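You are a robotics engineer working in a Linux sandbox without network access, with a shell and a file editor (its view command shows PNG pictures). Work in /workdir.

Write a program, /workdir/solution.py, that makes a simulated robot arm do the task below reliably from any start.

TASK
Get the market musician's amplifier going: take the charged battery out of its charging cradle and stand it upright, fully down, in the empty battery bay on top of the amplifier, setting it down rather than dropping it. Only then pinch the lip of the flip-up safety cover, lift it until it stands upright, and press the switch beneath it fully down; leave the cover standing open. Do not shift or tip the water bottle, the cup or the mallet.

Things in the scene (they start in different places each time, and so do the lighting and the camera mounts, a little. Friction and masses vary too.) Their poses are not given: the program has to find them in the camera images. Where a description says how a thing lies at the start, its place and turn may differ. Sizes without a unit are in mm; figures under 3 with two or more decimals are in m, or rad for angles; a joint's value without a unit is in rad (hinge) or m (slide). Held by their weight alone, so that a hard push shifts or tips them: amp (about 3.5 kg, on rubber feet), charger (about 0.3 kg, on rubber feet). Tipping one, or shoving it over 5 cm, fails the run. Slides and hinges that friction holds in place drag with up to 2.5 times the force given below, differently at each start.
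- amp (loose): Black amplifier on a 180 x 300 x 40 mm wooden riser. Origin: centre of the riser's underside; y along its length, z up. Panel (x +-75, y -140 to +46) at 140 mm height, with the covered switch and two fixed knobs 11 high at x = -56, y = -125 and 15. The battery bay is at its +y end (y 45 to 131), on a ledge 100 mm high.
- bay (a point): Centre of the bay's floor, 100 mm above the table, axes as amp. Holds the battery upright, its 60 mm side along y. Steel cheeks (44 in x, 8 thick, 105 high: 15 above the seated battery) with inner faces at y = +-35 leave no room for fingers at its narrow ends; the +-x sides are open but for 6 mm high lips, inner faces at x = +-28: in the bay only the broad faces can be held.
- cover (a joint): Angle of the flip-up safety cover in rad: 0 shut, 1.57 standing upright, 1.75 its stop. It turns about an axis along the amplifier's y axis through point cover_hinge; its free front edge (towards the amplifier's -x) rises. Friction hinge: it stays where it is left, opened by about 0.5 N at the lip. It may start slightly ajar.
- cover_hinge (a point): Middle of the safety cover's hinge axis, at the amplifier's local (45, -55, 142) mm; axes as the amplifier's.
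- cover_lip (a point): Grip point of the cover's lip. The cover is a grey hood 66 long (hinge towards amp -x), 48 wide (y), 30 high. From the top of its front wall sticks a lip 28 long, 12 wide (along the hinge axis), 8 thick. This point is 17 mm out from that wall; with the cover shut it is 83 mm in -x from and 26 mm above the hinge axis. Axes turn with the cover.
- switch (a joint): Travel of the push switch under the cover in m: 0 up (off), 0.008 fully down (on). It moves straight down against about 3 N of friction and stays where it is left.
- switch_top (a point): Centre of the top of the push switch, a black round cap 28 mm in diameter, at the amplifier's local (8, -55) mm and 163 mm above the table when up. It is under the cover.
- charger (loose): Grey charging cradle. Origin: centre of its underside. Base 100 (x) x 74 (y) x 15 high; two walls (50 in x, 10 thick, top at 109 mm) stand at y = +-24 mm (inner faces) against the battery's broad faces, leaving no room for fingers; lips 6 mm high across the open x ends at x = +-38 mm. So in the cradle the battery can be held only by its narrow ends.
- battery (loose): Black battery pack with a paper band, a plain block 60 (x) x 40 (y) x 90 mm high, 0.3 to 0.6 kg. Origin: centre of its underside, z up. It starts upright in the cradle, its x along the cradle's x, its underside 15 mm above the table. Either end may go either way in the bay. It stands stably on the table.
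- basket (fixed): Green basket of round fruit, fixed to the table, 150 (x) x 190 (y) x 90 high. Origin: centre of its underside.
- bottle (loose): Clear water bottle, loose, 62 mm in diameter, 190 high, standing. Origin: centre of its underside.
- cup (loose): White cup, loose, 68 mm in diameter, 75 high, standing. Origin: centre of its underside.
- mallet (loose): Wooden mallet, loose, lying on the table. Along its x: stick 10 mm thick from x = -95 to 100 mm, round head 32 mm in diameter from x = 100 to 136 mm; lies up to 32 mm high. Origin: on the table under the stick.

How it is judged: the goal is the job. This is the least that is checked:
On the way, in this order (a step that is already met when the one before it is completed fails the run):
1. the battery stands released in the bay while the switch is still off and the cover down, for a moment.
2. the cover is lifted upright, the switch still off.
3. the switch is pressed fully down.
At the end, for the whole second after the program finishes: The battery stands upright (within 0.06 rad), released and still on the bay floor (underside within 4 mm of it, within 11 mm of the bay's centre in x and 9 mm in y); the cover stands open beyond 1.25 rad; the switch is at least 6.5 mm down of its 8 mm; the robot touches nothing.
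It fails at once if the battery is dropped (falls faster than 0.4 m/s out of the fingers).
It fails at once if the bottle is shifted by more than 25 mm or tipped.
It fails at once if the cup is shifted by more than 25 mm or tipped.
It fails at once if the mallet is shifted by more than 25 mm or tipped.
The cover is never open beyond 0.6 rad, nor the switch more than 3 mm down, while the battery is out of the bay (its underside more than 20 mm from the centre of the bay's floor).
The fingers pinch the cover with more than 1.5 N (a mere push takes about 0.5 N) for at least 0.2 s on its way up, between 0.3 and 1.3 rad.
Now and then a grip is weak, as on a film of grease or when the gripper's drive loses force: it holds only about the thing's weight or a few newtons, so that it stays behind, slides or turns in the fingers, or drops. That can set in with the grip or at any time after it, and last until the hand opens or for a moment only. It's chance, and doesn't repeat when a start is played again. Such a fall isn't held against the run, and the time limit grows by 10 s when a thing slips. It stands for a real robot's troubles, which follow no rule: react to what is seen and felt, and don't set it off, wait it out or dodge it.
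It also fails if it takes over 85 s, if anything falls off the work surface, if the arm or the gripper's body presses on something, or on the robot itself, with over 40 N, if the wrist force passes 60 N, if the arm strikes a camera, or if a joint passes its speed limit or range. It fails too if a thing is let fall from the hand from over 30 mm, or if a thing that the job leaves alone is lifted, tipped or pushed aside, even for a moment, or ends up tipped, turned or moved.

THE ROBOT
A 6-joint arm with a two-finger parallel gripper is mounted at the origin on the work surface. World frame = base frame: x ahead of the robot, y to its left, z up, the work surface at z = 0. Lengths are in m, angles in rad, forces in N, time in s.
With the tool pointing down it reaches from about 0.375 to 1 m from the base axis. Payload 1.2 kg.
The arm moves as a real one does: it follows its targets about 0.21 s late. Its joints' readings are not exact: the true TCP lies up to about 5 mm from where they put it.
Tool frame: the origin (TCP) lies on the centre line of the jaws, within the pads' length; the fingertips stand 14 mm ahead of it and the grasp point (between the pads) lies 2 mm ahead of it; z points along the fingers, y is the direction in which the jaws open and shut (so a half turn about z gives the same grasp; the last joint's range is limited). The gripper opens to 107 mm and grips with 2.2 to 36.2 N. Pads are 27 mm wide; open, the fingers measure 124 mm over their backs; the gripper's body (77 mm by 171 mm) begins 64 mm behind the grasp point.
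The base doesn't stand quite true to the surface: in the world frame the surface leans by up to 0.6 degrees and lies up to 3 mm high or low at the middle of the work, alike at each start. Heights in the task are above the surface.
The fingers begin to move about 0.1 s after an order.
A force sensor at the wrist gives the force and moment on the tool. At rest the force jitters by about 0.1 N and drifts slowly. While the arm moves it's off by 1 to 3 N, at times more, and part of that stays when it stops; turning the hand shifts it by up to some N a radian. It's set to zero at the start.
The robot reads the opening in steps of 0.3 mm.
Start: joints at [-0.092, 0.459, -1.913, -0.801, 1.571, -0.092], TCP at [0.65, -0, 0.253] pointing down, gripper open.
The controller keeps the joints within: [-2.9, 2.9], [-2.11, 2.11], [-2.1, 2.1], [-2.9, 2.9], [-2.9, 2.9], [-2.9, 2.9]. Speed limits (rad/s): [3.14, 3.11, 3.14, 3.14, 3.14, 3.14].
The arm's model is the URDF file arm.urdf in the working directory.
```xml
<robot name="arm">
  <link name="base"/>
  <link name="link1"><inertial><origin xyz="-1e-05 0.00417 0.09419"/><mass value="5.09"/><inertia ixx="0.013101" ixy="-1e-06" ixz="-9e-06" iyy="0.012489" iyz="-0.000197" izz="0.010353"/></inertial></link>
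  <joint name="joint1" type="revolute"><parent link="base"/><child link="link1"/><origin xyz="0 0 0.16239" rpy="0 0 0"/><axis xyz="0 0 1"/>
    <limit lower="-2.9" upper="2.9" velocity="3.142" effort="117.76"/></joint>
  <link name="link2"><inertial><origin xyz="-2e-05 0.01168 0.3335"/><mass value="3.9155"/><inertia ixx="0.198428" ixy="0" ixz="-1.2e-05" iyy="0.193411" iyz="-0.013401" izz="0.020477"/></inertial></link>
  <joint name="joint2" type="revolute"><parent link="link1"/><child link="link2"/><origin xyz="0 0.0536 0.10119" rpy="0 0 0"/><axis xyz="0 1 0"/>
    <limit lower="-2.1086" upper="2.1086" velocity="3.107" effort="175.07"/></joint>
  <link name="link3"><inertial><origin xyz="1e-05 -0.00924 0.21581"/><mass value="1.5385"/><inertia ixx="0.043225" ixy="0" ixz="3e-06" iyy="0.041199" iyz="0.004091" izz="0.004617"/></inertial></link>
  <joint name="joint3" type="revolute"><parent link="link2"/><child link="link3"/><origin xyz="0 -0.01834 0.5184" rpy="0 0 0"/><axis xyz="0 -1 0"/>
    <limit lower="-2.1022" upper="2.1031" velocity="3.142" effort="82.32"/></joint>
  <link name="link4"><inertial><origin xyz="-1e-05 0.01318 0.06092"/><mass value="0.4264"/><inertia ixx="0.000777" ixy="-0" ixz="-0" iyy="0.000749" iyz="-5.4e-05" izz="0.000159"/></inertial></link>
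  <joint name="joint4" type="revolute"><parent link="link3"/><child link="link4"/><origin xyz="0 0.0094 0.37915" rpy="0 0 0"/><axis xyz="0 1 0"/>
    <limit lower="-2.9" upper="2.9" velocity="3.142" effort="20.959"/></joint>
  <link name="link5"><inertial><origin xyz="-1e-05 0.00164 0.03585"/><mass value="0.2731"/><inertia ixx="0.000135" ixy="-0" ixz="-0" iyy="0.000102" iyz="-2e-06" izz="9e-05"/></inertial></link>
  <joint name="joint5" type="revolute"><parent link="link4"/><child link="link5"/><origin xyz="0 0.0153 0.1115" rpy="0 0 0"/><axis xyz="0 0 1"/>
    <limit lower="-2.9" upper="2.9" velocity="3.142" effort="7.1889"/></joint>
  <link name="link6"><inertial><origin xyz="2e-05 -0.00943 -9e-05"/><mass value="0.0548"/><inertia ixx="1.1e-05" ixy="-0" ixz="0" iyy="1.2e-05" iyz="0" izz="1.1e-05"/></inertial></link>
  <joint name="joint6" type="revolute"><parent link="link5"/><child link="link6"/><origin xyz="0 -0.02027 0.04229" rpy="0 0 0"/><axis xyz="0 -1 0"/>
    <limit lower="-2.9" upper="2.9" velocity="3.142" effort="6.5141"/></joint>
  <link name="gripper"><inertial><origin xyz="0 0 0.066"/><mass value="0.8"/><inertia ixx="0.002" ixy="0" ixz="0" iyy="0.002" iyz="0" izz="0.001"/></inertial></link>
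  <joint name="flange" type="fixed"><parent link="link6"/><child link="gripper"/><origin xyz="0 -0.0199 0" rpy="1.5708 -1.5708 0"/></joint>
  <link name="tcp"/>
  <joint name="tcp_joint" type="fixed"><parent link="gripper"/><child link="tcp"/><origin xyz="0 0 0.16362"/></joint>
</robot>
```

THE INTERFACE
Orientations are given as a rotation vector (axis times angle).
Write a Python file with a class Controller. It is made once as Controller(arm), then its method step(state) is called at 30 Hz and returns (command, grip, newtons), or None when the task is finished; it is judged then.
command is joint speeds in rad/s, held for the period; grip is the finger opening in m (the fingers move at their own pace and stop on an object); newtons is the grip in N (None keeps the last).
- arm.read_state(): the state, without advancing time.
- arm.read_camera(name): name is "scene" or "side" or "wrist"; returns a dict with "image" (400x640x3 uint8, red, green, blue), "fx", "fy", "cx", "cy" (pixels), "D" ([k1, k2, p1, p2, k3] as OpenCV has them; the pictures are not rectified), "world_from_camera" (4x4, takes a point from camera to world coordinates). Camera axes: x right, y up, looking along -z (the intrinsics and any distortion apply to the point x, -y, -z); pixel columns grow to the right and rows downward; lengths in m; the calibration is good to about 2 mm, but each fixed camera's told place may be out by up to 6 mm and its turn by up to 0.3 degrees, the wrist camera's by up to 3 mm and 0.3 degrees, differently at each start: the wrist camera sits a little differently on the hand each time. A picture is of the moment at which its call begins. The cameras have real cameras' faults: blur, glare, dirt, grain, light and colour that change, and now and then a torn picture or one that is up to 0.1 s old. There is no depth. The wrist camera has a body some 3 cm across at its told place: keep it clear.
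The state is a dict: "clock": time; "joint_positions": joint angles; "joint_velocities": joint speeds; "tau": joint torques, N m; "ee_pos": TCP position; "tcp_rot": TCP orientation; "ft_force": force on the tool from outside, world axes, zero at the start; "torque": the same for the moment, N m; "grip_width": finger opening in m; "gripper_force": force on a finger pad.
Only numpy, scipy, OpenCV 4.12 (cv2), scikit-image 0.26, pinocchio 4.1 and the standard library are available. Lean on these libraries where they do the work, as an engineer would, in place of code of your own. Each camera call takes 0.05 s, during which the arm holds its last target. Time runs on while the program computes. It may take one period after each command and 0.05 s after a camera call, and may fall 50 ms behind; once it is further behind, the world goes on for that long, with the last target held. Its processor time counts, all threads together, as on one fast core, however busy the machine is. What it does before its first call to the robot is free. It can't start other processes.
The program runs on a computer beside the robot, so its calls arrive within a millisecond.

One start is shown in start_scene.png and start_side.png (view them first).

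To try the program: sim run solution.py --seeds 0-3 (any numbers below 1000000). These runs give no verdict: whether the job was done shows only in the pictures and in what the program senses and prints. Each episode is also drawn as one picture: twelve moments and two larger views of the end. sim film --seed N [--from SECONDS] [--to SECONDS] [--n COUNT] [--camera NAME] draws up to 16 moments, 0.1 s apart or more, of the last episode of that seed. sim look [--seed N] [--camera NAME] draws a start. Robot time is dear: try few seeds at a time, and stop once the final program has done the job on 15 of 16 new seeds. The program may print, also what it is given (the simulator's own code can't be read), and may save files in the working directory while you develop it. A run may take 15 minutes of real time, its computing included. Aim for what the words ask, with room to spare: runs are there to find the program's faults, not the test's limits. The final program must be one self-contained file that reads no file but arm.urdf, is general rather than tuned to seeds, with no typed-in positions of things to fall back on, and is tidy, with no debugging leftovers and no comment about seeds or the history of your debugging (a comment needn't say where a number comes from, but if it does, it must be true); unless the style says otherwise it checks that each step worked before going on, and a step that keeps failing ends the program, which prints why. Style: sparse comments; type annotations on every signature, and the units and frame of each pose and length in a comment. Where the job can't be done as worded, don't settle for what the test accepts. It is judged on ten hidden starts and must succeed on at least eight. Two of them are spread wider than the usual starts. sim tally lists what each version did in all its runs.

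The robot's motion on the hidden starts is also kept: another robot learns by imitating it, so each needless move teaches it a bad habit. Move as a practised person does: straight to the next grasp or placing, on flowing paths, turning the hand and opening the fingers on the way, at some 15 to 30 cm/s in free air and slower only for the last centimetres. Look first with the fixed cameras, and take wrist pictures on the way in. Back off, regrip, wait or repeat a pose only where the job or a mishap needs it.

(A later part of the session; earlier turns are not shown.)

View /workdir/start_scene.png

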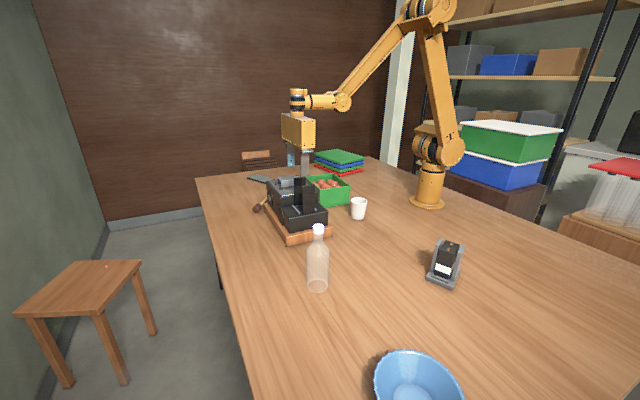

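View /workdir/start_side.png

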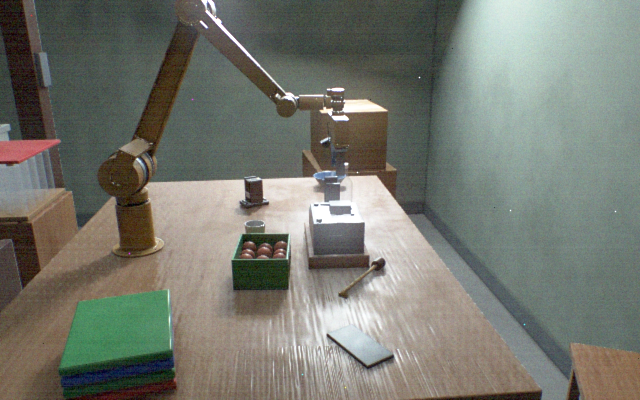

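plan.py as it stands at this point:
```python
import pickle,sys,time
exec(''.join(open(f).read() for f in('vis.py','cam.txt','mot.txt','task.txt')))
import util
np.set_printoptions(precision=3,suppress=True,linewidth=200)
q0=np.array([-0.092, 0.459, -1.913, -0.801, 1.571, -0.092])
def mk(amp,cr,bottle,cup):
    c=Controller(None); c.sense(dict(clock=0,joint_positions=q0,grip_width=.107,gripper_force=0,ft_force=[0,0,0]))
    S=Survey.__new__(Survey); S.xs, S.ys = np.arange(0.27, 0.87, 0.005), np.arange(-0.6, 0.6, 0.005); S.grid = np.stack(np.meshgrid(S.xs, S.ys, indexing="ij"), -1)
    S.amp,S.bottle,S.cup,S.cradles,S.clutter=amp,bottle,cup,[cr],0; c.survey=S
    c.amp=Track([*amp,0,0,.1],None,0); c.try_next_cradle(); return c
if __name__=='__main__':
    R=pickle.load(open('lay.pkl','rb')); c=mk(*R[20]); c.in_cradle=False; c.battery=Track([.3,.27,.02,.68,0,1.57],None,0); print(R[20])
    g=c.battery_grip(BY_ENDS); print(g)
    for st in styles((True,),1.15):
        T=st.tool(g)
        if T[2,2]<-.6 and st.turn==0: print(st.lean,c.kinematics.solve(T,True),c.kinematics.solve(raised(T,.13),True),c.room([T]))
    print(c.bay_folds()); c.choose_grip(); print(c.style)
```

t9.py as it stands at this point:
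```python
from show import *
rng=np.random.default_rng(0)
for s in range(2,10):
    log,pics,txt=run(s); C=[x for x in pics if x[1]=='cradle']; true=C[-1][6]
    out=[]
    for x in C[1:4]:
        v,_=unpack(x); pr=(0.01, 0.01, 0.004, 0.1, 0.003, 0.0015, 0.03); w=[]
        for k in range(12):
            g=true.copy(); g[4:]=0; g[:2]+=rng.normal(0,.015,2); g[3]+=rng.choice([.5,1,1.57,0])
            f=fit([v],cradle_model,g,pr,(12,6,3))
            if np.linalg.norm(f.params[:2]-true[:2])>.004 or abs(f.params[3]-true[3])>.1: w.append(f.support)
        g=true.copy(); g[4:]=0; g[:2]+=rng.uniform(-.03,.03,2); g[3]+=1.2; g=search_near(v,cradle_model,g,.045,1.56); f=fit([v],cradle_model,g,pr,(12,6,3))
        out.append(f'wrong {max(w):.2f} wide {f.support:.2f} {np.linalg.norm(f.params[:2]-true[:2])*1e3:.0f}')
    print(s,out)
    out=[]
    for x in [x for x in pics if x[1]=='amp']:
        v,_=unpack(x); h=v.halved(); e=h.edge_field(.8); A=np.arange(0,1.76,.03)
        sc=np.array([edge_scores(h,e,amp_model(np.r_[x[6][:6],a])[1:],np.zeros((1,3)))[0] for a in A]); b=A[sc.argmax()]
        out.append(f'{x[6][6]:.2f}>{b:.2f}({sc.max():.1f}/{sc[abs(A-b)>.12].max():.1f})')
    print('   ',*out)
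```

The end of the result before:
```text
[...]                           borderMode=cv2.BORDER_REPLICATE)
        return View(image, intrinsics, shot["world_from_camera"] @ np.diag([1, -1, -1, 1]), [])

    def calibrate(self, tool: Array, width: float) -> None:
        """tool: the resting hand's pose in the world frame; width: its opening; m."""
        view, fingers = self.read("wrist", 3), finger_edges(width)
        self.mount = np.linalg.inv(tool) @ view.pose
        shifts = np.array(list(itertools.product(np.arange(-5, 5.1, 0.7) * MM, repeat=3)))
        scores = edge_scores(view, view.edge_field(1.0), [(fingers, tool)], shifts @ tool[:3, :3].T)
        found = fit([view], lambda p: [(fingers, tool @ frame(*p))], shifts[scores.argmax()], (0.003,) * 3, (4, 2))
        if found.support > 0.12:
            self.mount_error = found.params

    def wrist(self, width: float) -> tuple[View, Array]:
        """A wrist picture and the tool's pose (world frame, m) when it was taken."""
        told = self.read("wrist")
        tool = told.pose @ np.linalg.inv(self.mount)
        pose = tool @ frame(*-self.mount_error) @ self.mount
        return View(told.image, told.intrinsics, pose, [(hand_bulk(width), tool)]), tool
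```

```bash
cd /workdir; cat > t9.py <<'E'
from plan import *
R=pickle.load(open('lay.pkl','rb')); print(R[34]); c=mk(*R[34]); print(c.bay_folds())
g=c.battery_grip(BY_ENDS)
for st in styles((False,True),1.15):
    if round(st.lean/.05)%4==0:
        T=[st.tool(g),st.tool(g,.06),st.tool(raised(g,.13))]
        print(st.folded,round(st.lean,2),round(st.turn),c.kinematics.reaches(T,st.folded,.05),c.kinematics.solve(T[0],st.folded),c.kinematics.solve(T[2],st.folded),round(c.room(T,False),3))
for f in (0,1): print(c.kinematics.solve(c.bay_tool(),f),c.kinematics.solve(raised(c.bay_tool(),.045),f))
E
python t9.py
```

```text
(array([ 0.6  , -0.005,  0.002,  0.088]), array([0.409, 0.356, 0.736]), array([0.69 , 0.265]), array([0.355, 0.33 ]))
[True]
False -1.0 0 False [ 0.307  0.74  -2.162 -0.756  2.442 -2.273] [ 0.307  0.468 -2.1   -0.422  2.442 -2.273] 0.0
False -1.0 3 False [ 0.307  0.74  -2.162 -0.756  2.442  0.868] [ 0.307  0.468 -2.1   -0.422  2.442  0.868] 0.0
False -0.8 0 False [ 0.348  0.72  -2.22  -0.997  2.297 -2.101] [ 0.348  0.433 -2.152 -0.643  2.297 -2.101] 0.0
False -0.8 3 False [ 0.348  0.72  -2.22  -0.997  2.297  1.04 ] [ 0.348  0.433 -2.152 -0.643  2.297  1.04 ] 0.0
False -0.6 0 False [ 0.4    0.703 -2.258 -1.168  2.133 -1.971] [ 0.4    0.407 -2.185 -0.8    2.133 -1.971] 0.0
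False -0.6 3 False [ 0.4    0.703 -2.258 -1.168  2.133  1.171] [ 0.4    0.407 -2.185 -0.8    2.133  1.171] 0.0
False -0.4 0 False [ 0.462  0.69  -2.284 -1.289  1.955 -1.867] [ 0.462  0.389 -2.207 -0.91   1.955 -1.867] 0.0
False -0.4 3 False [ 0.462  0.69  -2.284 -1.289  1.955  1.275] [ 0.462  0.389 -2.207 -0.91   1.955  1.275] 0.0
False -0.2 0 False [ 0.532  0.686 -2.299 -1.373  1.767 -1.779] [ 0.532  0.379 -2.22  -0.988  1.767 -1.779] 0.0
False -0.2 3 False [ 0.532  0.686 -2.299 -1.373  1.767  1.362] [ 0.532  0.379 -2.22  -0.988  1.767  1.362] 0.0
False 0.0 0 False [ 0.606  0.691 -2.306 -1.426  1.571 -1.701] [ 0.606  0.381 -2.229 -1.039  1.571 -1.701] 0.0
False 0.0 3 False [ 0.606  0.691 -2.306 -1.426  1.571  1.44 ] [ 0.606  0.381 -2.229 -1.039  1.571  1.44 ] 0.0
False 0.2 0 False [ 0.68   0.706 -2.305 -1.451  1.371 -1.628] [ 0.68   0.394 -2.233 -1.067  1.371 -1.628] 0.0
False 0.2 3 False [ 0.68   0.706 -2.305 -1.451  1.371  1.514] [ 0.68   0.394 -2.233 -1.067  1.371  1.514] 0.0
False 0.4 0 False [ 0.752  0.731 -2.296 -1.449  1.171 -1.553] [ 0.752  0.418 -2.232 -1.073  1.171 -1.553] 0.0
False 0.4 3 False [ 0.752  0.731 -2.296 -1.449  1.171  1.588] [ 0.752  0.418 -2.232 -1.073  1.171  1.588] 0.0
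False 0.6 0 False [ 0.818  0.763 -2.281 -1.417  0.973 -1.472] [ 0.818  0.451 -2.228 -1.052  0.973 -1.472] 0.0
False 0.6 3 False [ 0.818  0.763 -2.281 -1.417  0.973  1.669] [ 0.818  0.451 -2.228 -1.052  0.973  1.669] 0.0
False 0.8 0 False [ 0.874  0.798 -2.259 -1.346  0.78  -1.375] [ 0.874  0.488 -2.217 -0.995  0.78  -1.375] 0.0
False 0.8 3 False [ 0.874  0.798 -2.259 -1.346  0.78   1.767] [ 0.874  0.488 -2.217 -0.995  0.78   1.767] 0.0
False 1.0 0 False [ 0.918  0.829 -2.228 -1.211  0.596 -1.242] [ 0.918  0.524 -2.197 -0.876  0.596 -1.242] 0.0
False 1.0 3 False [ 0.918  0.829 -2.228 -1.211  0.596  1.9  ] [ 0.918  0.524 -2.197 -0.876  0.596  1.9  ] 0.0
True -1.0 0 False [ 0.307  1.246 -1.32   2.721 -2.442  0.868] [ 0.307  1.041 -1.379  2.867 -2.442  0.868] 0.0
True -1.0 3 False [ 0.307  1.246 -1.32   2.721 -2.442 -2.273] [ 0.307  1.041 -1.379  2.867 -2.442 -2.273] 0.0
True -0.8 0 True [ 0.348  1.157 -1.334  2.593 -2.297  1.04 ] [ 0.348  0.966 -1.353  2.765 -2.297  1.04 ] 0.0
True -0.8 3 True [ 0.348  1.157 -1.334  2.593 -2.297 -2.101] [ 0.348  0.966 -1.353  2.765 -2.297 -2.101] 0.0
True -0.6 0 True [ 0.4    1.081 -1.355  2.498 -2.133  1.171] [ 0.4    0.902 -1.342  2.69  -2.133  1.171] 0.0
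True -0.6 3 True [ 0.4    1.081 -1.355  2.498 -2.133 -1.971] [ 0.4    0.902 -1.342  2.69  -2.133 -1.971] 0.0
True -0.4 0 True [ 0.462  1.023 -1.376  2.428 -1.955  1.275] [ 0.462  0.853 -1.338  2.636 -1.955  1.275] 0.0
True -0.4 3 True [ 0.462  1.023 -1.376  2.428 -1.955 -1.867] [ 0.462  0.853 -1.338  2.636 -1.955 -1.867] 0.0
True -0.2 0 True [ 0.532  0.984 -1.391  2.379 -1.767  1.362] [ 0.532  0.82  -1.337  2.597 -1.767  1.362] 0.0
True -0.2 3 True [ 0.532  0.984 -1.391  2.379 -1.767 -1.779] [ 0.532  0.82  -1.337  2.597 -1.767 -1.779] 0.0
True 0.0 0 True [ 0.606  0.966 -1.397  2.349 -1.571  1.44 ] [ 0.606  0.805 -1.337  2.571 -1.571  1.44 ] 0.0
True 0.0 3 True [ 0.606  0.966 -1.397  2.349 -1.571 -1.701] [ 0.606  0.805 -1.337  2.571 -1.571 -1.701] 0.0
True 0.2 0 True [ 0.68   0.971 -1.395  2.335 -1.371  1.514] [ 0.68   0.809 -1.336  2.556 -1.371  1.514] 0.0
True 0.2 3 True [ 0.68   0.971 -1.395  2.335 -1.371 -1.628] [ 0.68   0.809 -1.336  2.556 -1.371 -1.628] 0.0
True 0.4 0 True [ 0.752  0.996 -1.383  2.339 -1.171  1.588] [ 0.752  0.831 -1.334  2.554 -1.171  1.588] 0.0
True 0.4 3 True [ 0.752  0.996 -1.383  2.339 -1.171 -1.553] [ 0.752  0.831 -1.334  2.554 -1.171 -1.553] 0.0
True 0.6 0 True [ 0.818  1.043 -1.363  2.363 -0.973  1.669] [ 0.818  0.87  -1.332  2.566 -0.973  1.669] 0.0
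True 0.6 3 True [ 0.818  1.043 -1.363  2.363 -0.973 -1.472] [ 0.818  0.87  -1.332  2.566 -0.973 -1.472] 0.0
True 0.8 0 True [ 0.874  1.108 -1.335  2.41  -0.78   1.767] [ 0.874  0.927 -1.33   2.596 -0.78   1.767] 0.0
True 0.8 3 True [ 0.874  1.108 -1.335  2.41  -0.78  -1.375] [ 0.874  0.927 -1.33   2.596 -0.78  -1.375] 0.0
True 1.0 0 True [ 0.918  1.192 -1.302  2.493 -0.596  1.9  ] [ 0.918  0.999 -1.334  2.655 -0.596  1.9  ] 0.0
True 1.0 3 True [ 0.918  1.192 -1.302  2.493 -0.596 -1.242] [ 0.918  0.999 -1.334  2.655 -0.596 -1.242] 0.0
[ 0.038  0.535 -2.121 -1.085  1.571  1.521] [ 0.038  0.449 -2.085 -0.963  1.571  1.521]
[ 0.038  0.949 -1.15   2.613 -1.571 -1.621] [ 0.038  0.904 -1.116  2.692 -1.571 -1.621]
```

```bash
cd /workdir; cat t8.py; cat > t9.py <<'E'
import pickle,numpy as np
np.set_printoptions(precision=3,suppress=True)
for s,r in enumerate(pickle.load(open('lay.pkl','rb'))): print(s,*r,round(np.linalg.norm(r[1][:2]-r[2]),3),round(np.linalg.norm(r[1][:2]-r[3]),3))
E
python t9.py; ls -la lay.pkl vis.py; sed -n 285,310p vis.py
```

```text
from util import *
import time
from multiprocessing import Pool
def go(s):
    d=load(s); t0=time.process_time()
    V=[mkview(d[n],img=d[n]['image']/2+d['more'][0][n]['image']/2) for n in('scene','side')]
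    S=Survey(V); t1=time.process_time(); sp=S.free_spots(S.cradles[0],S.cradles[0],.42,.8)[0]; t2=time.process_time()
    c=S.cradles[0]; o=pickle.load(open('lay.pkl','rb'))[s]
    v=V[0] if c[1]>0 else V[1]
    ring=Shape(lines=[(55*np.cos(a),55*np.sin(a),0,55*np.cos(a+.3),55*np.sin(a+.3),0) for a in np.arange(0,6.28,.3)])
    im=draw(v,[(LOADED_CRADLE_FROM_AFAR,frame(*c[:2],0,c[2]))],1,col=(0,0,255)); im=draw(v,[(ring,frame(*sp))],1,im)
    im=(im[170:370,260:540] if c[1]>0 else im[170:370,170:450]).copy(); cv2.putText(im,str(s),(5,195),0,.7,(255,255,0),2)
    return (s,round(1e3*np.linalg.norm(o[1][:2]-c[:2])),round(o[1][2]-c[2],2),round(1e3*np.linalg.norm(o[0][:2]-S.amp[:2]))),im# {S.amp.round(2)} cr {c.round(3)} {S.rated[0][0]:.2f} {sec[0]:.2f} spot {sp} d {np.linalg.norm(sp-c[:2]):.3f} t {t1-t0:.1f} {t2-t1:.1f}',im
R=Pool(4).map(go,range(40));  print(*[tuple(map(float,r[0])) for r in R]); save('a',grid([r[1] for r in R],7))
0 [ 0.657  0.123  0.002 -0.102] [ 0.601 -0.39  -0.415] [0.715 0.335] [ 0.45 -0.05] 0.734 0.372
1 [ 0.576  0.023 -0.004  0.242] [ 0.484  0.42  -0.011] [0.74  0.355] [0.375 0.025] 0.264 0.41
2 [ 0.665  0.071 -0.003 -0.248] [ 0.457 -0.324 -0.335] [0.74  0.295] [0.47  0.025] 0.68 0.349
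3 [ 0.616 -0.116 -0.003 -0.011] [ 0.538 -0.428 -0.174] [ 0.735 -0.335] [ 0.455 -0.02 ] 0.218 0.416
4 [ 0.668 -0.068  0.002 -0.261] [ 0.613 -0.344 -0.14 ] [0.74 0.24] [ 0.41  -0.025] 0.597 0.378
5 [ 0.584  0.076  0.003 -0.138] [ 0.405  0.401 -0.484] [ 0.72  -0.335] [0.36  0.015] 0.801 0.389
6 [ 0.623 -0.06   0.001 -0.08 ] [ 0.647  0.298 -0.01 ] [0.56 0.39] [ 0.45  -0.115] 0.127 0.457
7 [ 0.669  0.013 -0.    -0.166] [ 0.43  -0.374 -0.118] [0.735 0.27 ] [ 0.4   -0.045] 0.712 0.33
8 [ 0.532  0.153 -0.002  0.167] [0.515 0.386 0.222] [0.71 0.31] [ 0.395 -0.065] 0.21 0.466
9 [ 0.674  0.052 -0.    -0.258] [ 0.414  0.279 -0.671] [ 0.705 -0.275] [ 0.39  -0.135] 0.626 0.415
10 [ 0.652  0.016  0.004 -0.209] [ 0.4   -0.381 -0.075] [0.705 0.295] [ 0.385 -0.015] 0.741 0.366
11 [ 0.556 -0.035  0.003 -0.284] [ 0.368  0.415 -0.483] [0.675 0.28 ] [ 0.39 -0.05] 0.335 0.465
12 [ 0.588 -0.029 -0.    -0.244] [ 0.416 -0.291 -0.437] [0.745 0.29 ] [0.435 0.07 ] 0.667 0.361
13 [ 0.676  0.073  0.001 -0.14 ] [ 0.57  -0.346 -0.831] [0.71 0.32] [ 0.485 -0.095] 0.681 0.265
14 [ 0.656  0.001 -0.005  0.213] [0.456 0.384 0.009] [ 0.72  -0.325] [ 0.41 -0.06] 0.757 0.447
15 [ 0.641  0.13  -0.002 -0.277] [ 0.418  0.261 -0.433] [0.705 0.335] [ 0.435 -0.01 ] 0.296 0.271
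16 [ 0.548  0.047 -0.003 -0.093] [ 0.574 -0.243 -0.721] [0.72 0.27] [0.4  0.08] 0.533 0.367
17 [ 0.643  0.042 -0.001  0.079] [ 0.5   -0.408 -0.314] [ 0.655 -0.32 ] [ 0.375 -0.12 ] 0.178 0.314
18 [ 0.568  0.09   0.003 -0.271] [ 0.563  0.437 -0.185] [0.685 0.335] [ 0.37 -0.05] 0.159 0.524
19 [ 0.647 -0.065  0.    -0.265] [0.509 0.349 0.256] [ 0.725 -0.325] [ 0.395 -0.05 ] 0.708 0.415
20 [ 0.564  0.061 -0.002  0.008] [0.524 0.369 0.248] [0.67  0.285] [ 0.415 -0.06 ] 0.168 0.443
21 [ 0.607  0.037 -0.002 -0.242] [ 0.466  0.307 -0.739] [ 0.715 -0.31 ] [0.38  0.045] 0.665 0.276
22 [0.653 0.017 0.002 0.097] [ 0.459  0.292 -0.015] [ 0.73  -0.315] [0.39 0.11] 0.665 0.194
23 [ 0.627 -0.079 -0.001 -0.237] [ 0.431 -0.431 -0.42 ] [0.695 0.335] [0.36  0.075] 0.81 0.511
24 [ 0.579 -0.087 -0.004  0.006] [ 0.556 -0.408 -0.632] [0.72 0.28] [0.41  0.025] 0.707 0.457
25 [ 0.653 -0.067  0.004 -0.074] [ 0.48  -0.453  0.517] [0.7   0.265] [ 0.4  -0.01] 0.751 0.45
26 [ 0.603 -0.076 -0.004  0.12 ] [ 0.549  0.348 -0.533] [ 0.745 -0.305] [0.415 0.06 ] 0.681 0.317
27 [ 0.613 -0.002 -0.003 -0.113] [ 0.41  -0.414 -0.517] [0.725 0.29 ] [ 0.41 -0.13] 0.771 0.284
28 [ 0.567  0.089 -0.004 -0.28 ] [ 0.595 -0.323  0.889] [ 0.725 -0.295] [0.39 0.09] 0.133 0.461
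29 [ 0.661  0.081  0.    -0.149] [ 0.443 -0.469 -0.043] [0.735 0.31 ] [ 0.445 -0.01 ] 0.832 0.459
30 [0.542 0.026 0.    0.06 ] [ 0.45   0.276 -0.754] [ 0.74 -0.34] [0.385 0.1  ] 0.681 0.188
31 [ 0.589 -0.101 -0.     0.062] [ 0.42  -0.327  0.003] [ 0.69  -0.325] [0.425 0.045] 0.27 0.372
32 [ 0.572  0.015  0.006 -0.088] [0.505 0.494 0.237] [0.66 0.31] [0.475 0.46 ] 0.241 0.045
33 [ 0.622 -0.136  0.     0.131] [ 0.533  0.415 -0.237] [ 0.67 -0.36] [ 0.44 -0.05] 0.787 0.474
34 [ 0.6   -0.005  0.002  0.088] [0.409 0.356 0.736] [0.69  0.265] [0.355 0.33 ] 0.296 0.06
35 [ 0.544 -0.122 -0.     0.252] [0.492 0.375 0.46 ] [ 0.71  -0.335] [0.4  0.14] 0.743 0.252
36 [ 0.567  0.015  0.001 -0.057] [ 0.57  -0.254  0.447] [ 0.675 -0.37 ] [ 0.4   -0.015] 0.156 0.293
37 [ 0.639  0.078 -0.003  0.115] [ 0.427 -0.359 -0.251] [0.76  0.295] [ 0.34  -0.065] 0.734 0.307
38 [0.537 0.051 0.008 0.088] [0.531 0.399 0.377] [0.69 0.24] [ 0.38 -0.02] 0.224 0.445
39 [ 0.589  0.099 -0.004 -0.105] [ 0.609  0.36  -0.192] [ 0.6   -0.455] [0.44 0.08] 0.815 0.327
-rw-r--r-- 1 agent agent  9310 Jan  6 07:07 lay.pkl
-rw-r--r-- 1 agent agent 28510 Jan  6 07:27 vis.py
        for sigma in np.geomspace(reach / 2, max(0.8, reach / 6), 10):
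            likely = strengths * np.exp(-0.5 * ((offsets - (jacobian @ step)[:, None]) / sigma) ** 2)
            weights = shares * likely / (likely.sum(1, keepdims=True) + 0.25) / 3
            hessian = jacobian.T @ (jacobian * weights.sum(1)[:, None]) + stiffness
            step = np.linalg.solve(hessian, jacobian.T @ (weights * offsets).sum(1) + stiffness @ (guess - params))
        params += step
    return Fit(params, np.average(likely.max(1), weights=shares[:, 0]), len(likely))


class Track:
    """A model's parameters: the median of the last good fits, so that a stale picture is outvoted."""

    def __init__(self, params: Sequence[float], prior: Sequence[float], least: float) -> None:
        """prior: each parameter's standard deviation; least: the rating that makes a fit good."""
        self.params, self.prior, self.least = np.array(params, float), prior, least
        self.fits: list[Array] = []

    def update(self, view: View, model: Model, guesses: Sequence[Array], margin: float = 0.0) -> Fit:
        """Fit from each guess and keep the best; the first is favoured by a rating margin."""
        fits = [fit([view], model, guess, self.prior, (12, 6, 3)) for guess in guesses]
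        ratings = [rating(view, model, each) for each in fits]
        best = np.argmax(np.r_[ratings[0] + margin, ratings[1:]])
        found = fits[best]
        if ratings[best] > self.least:
            if abs(found.params[3] - self.params[3]) > 0.6:
                self.fits.clear()
```

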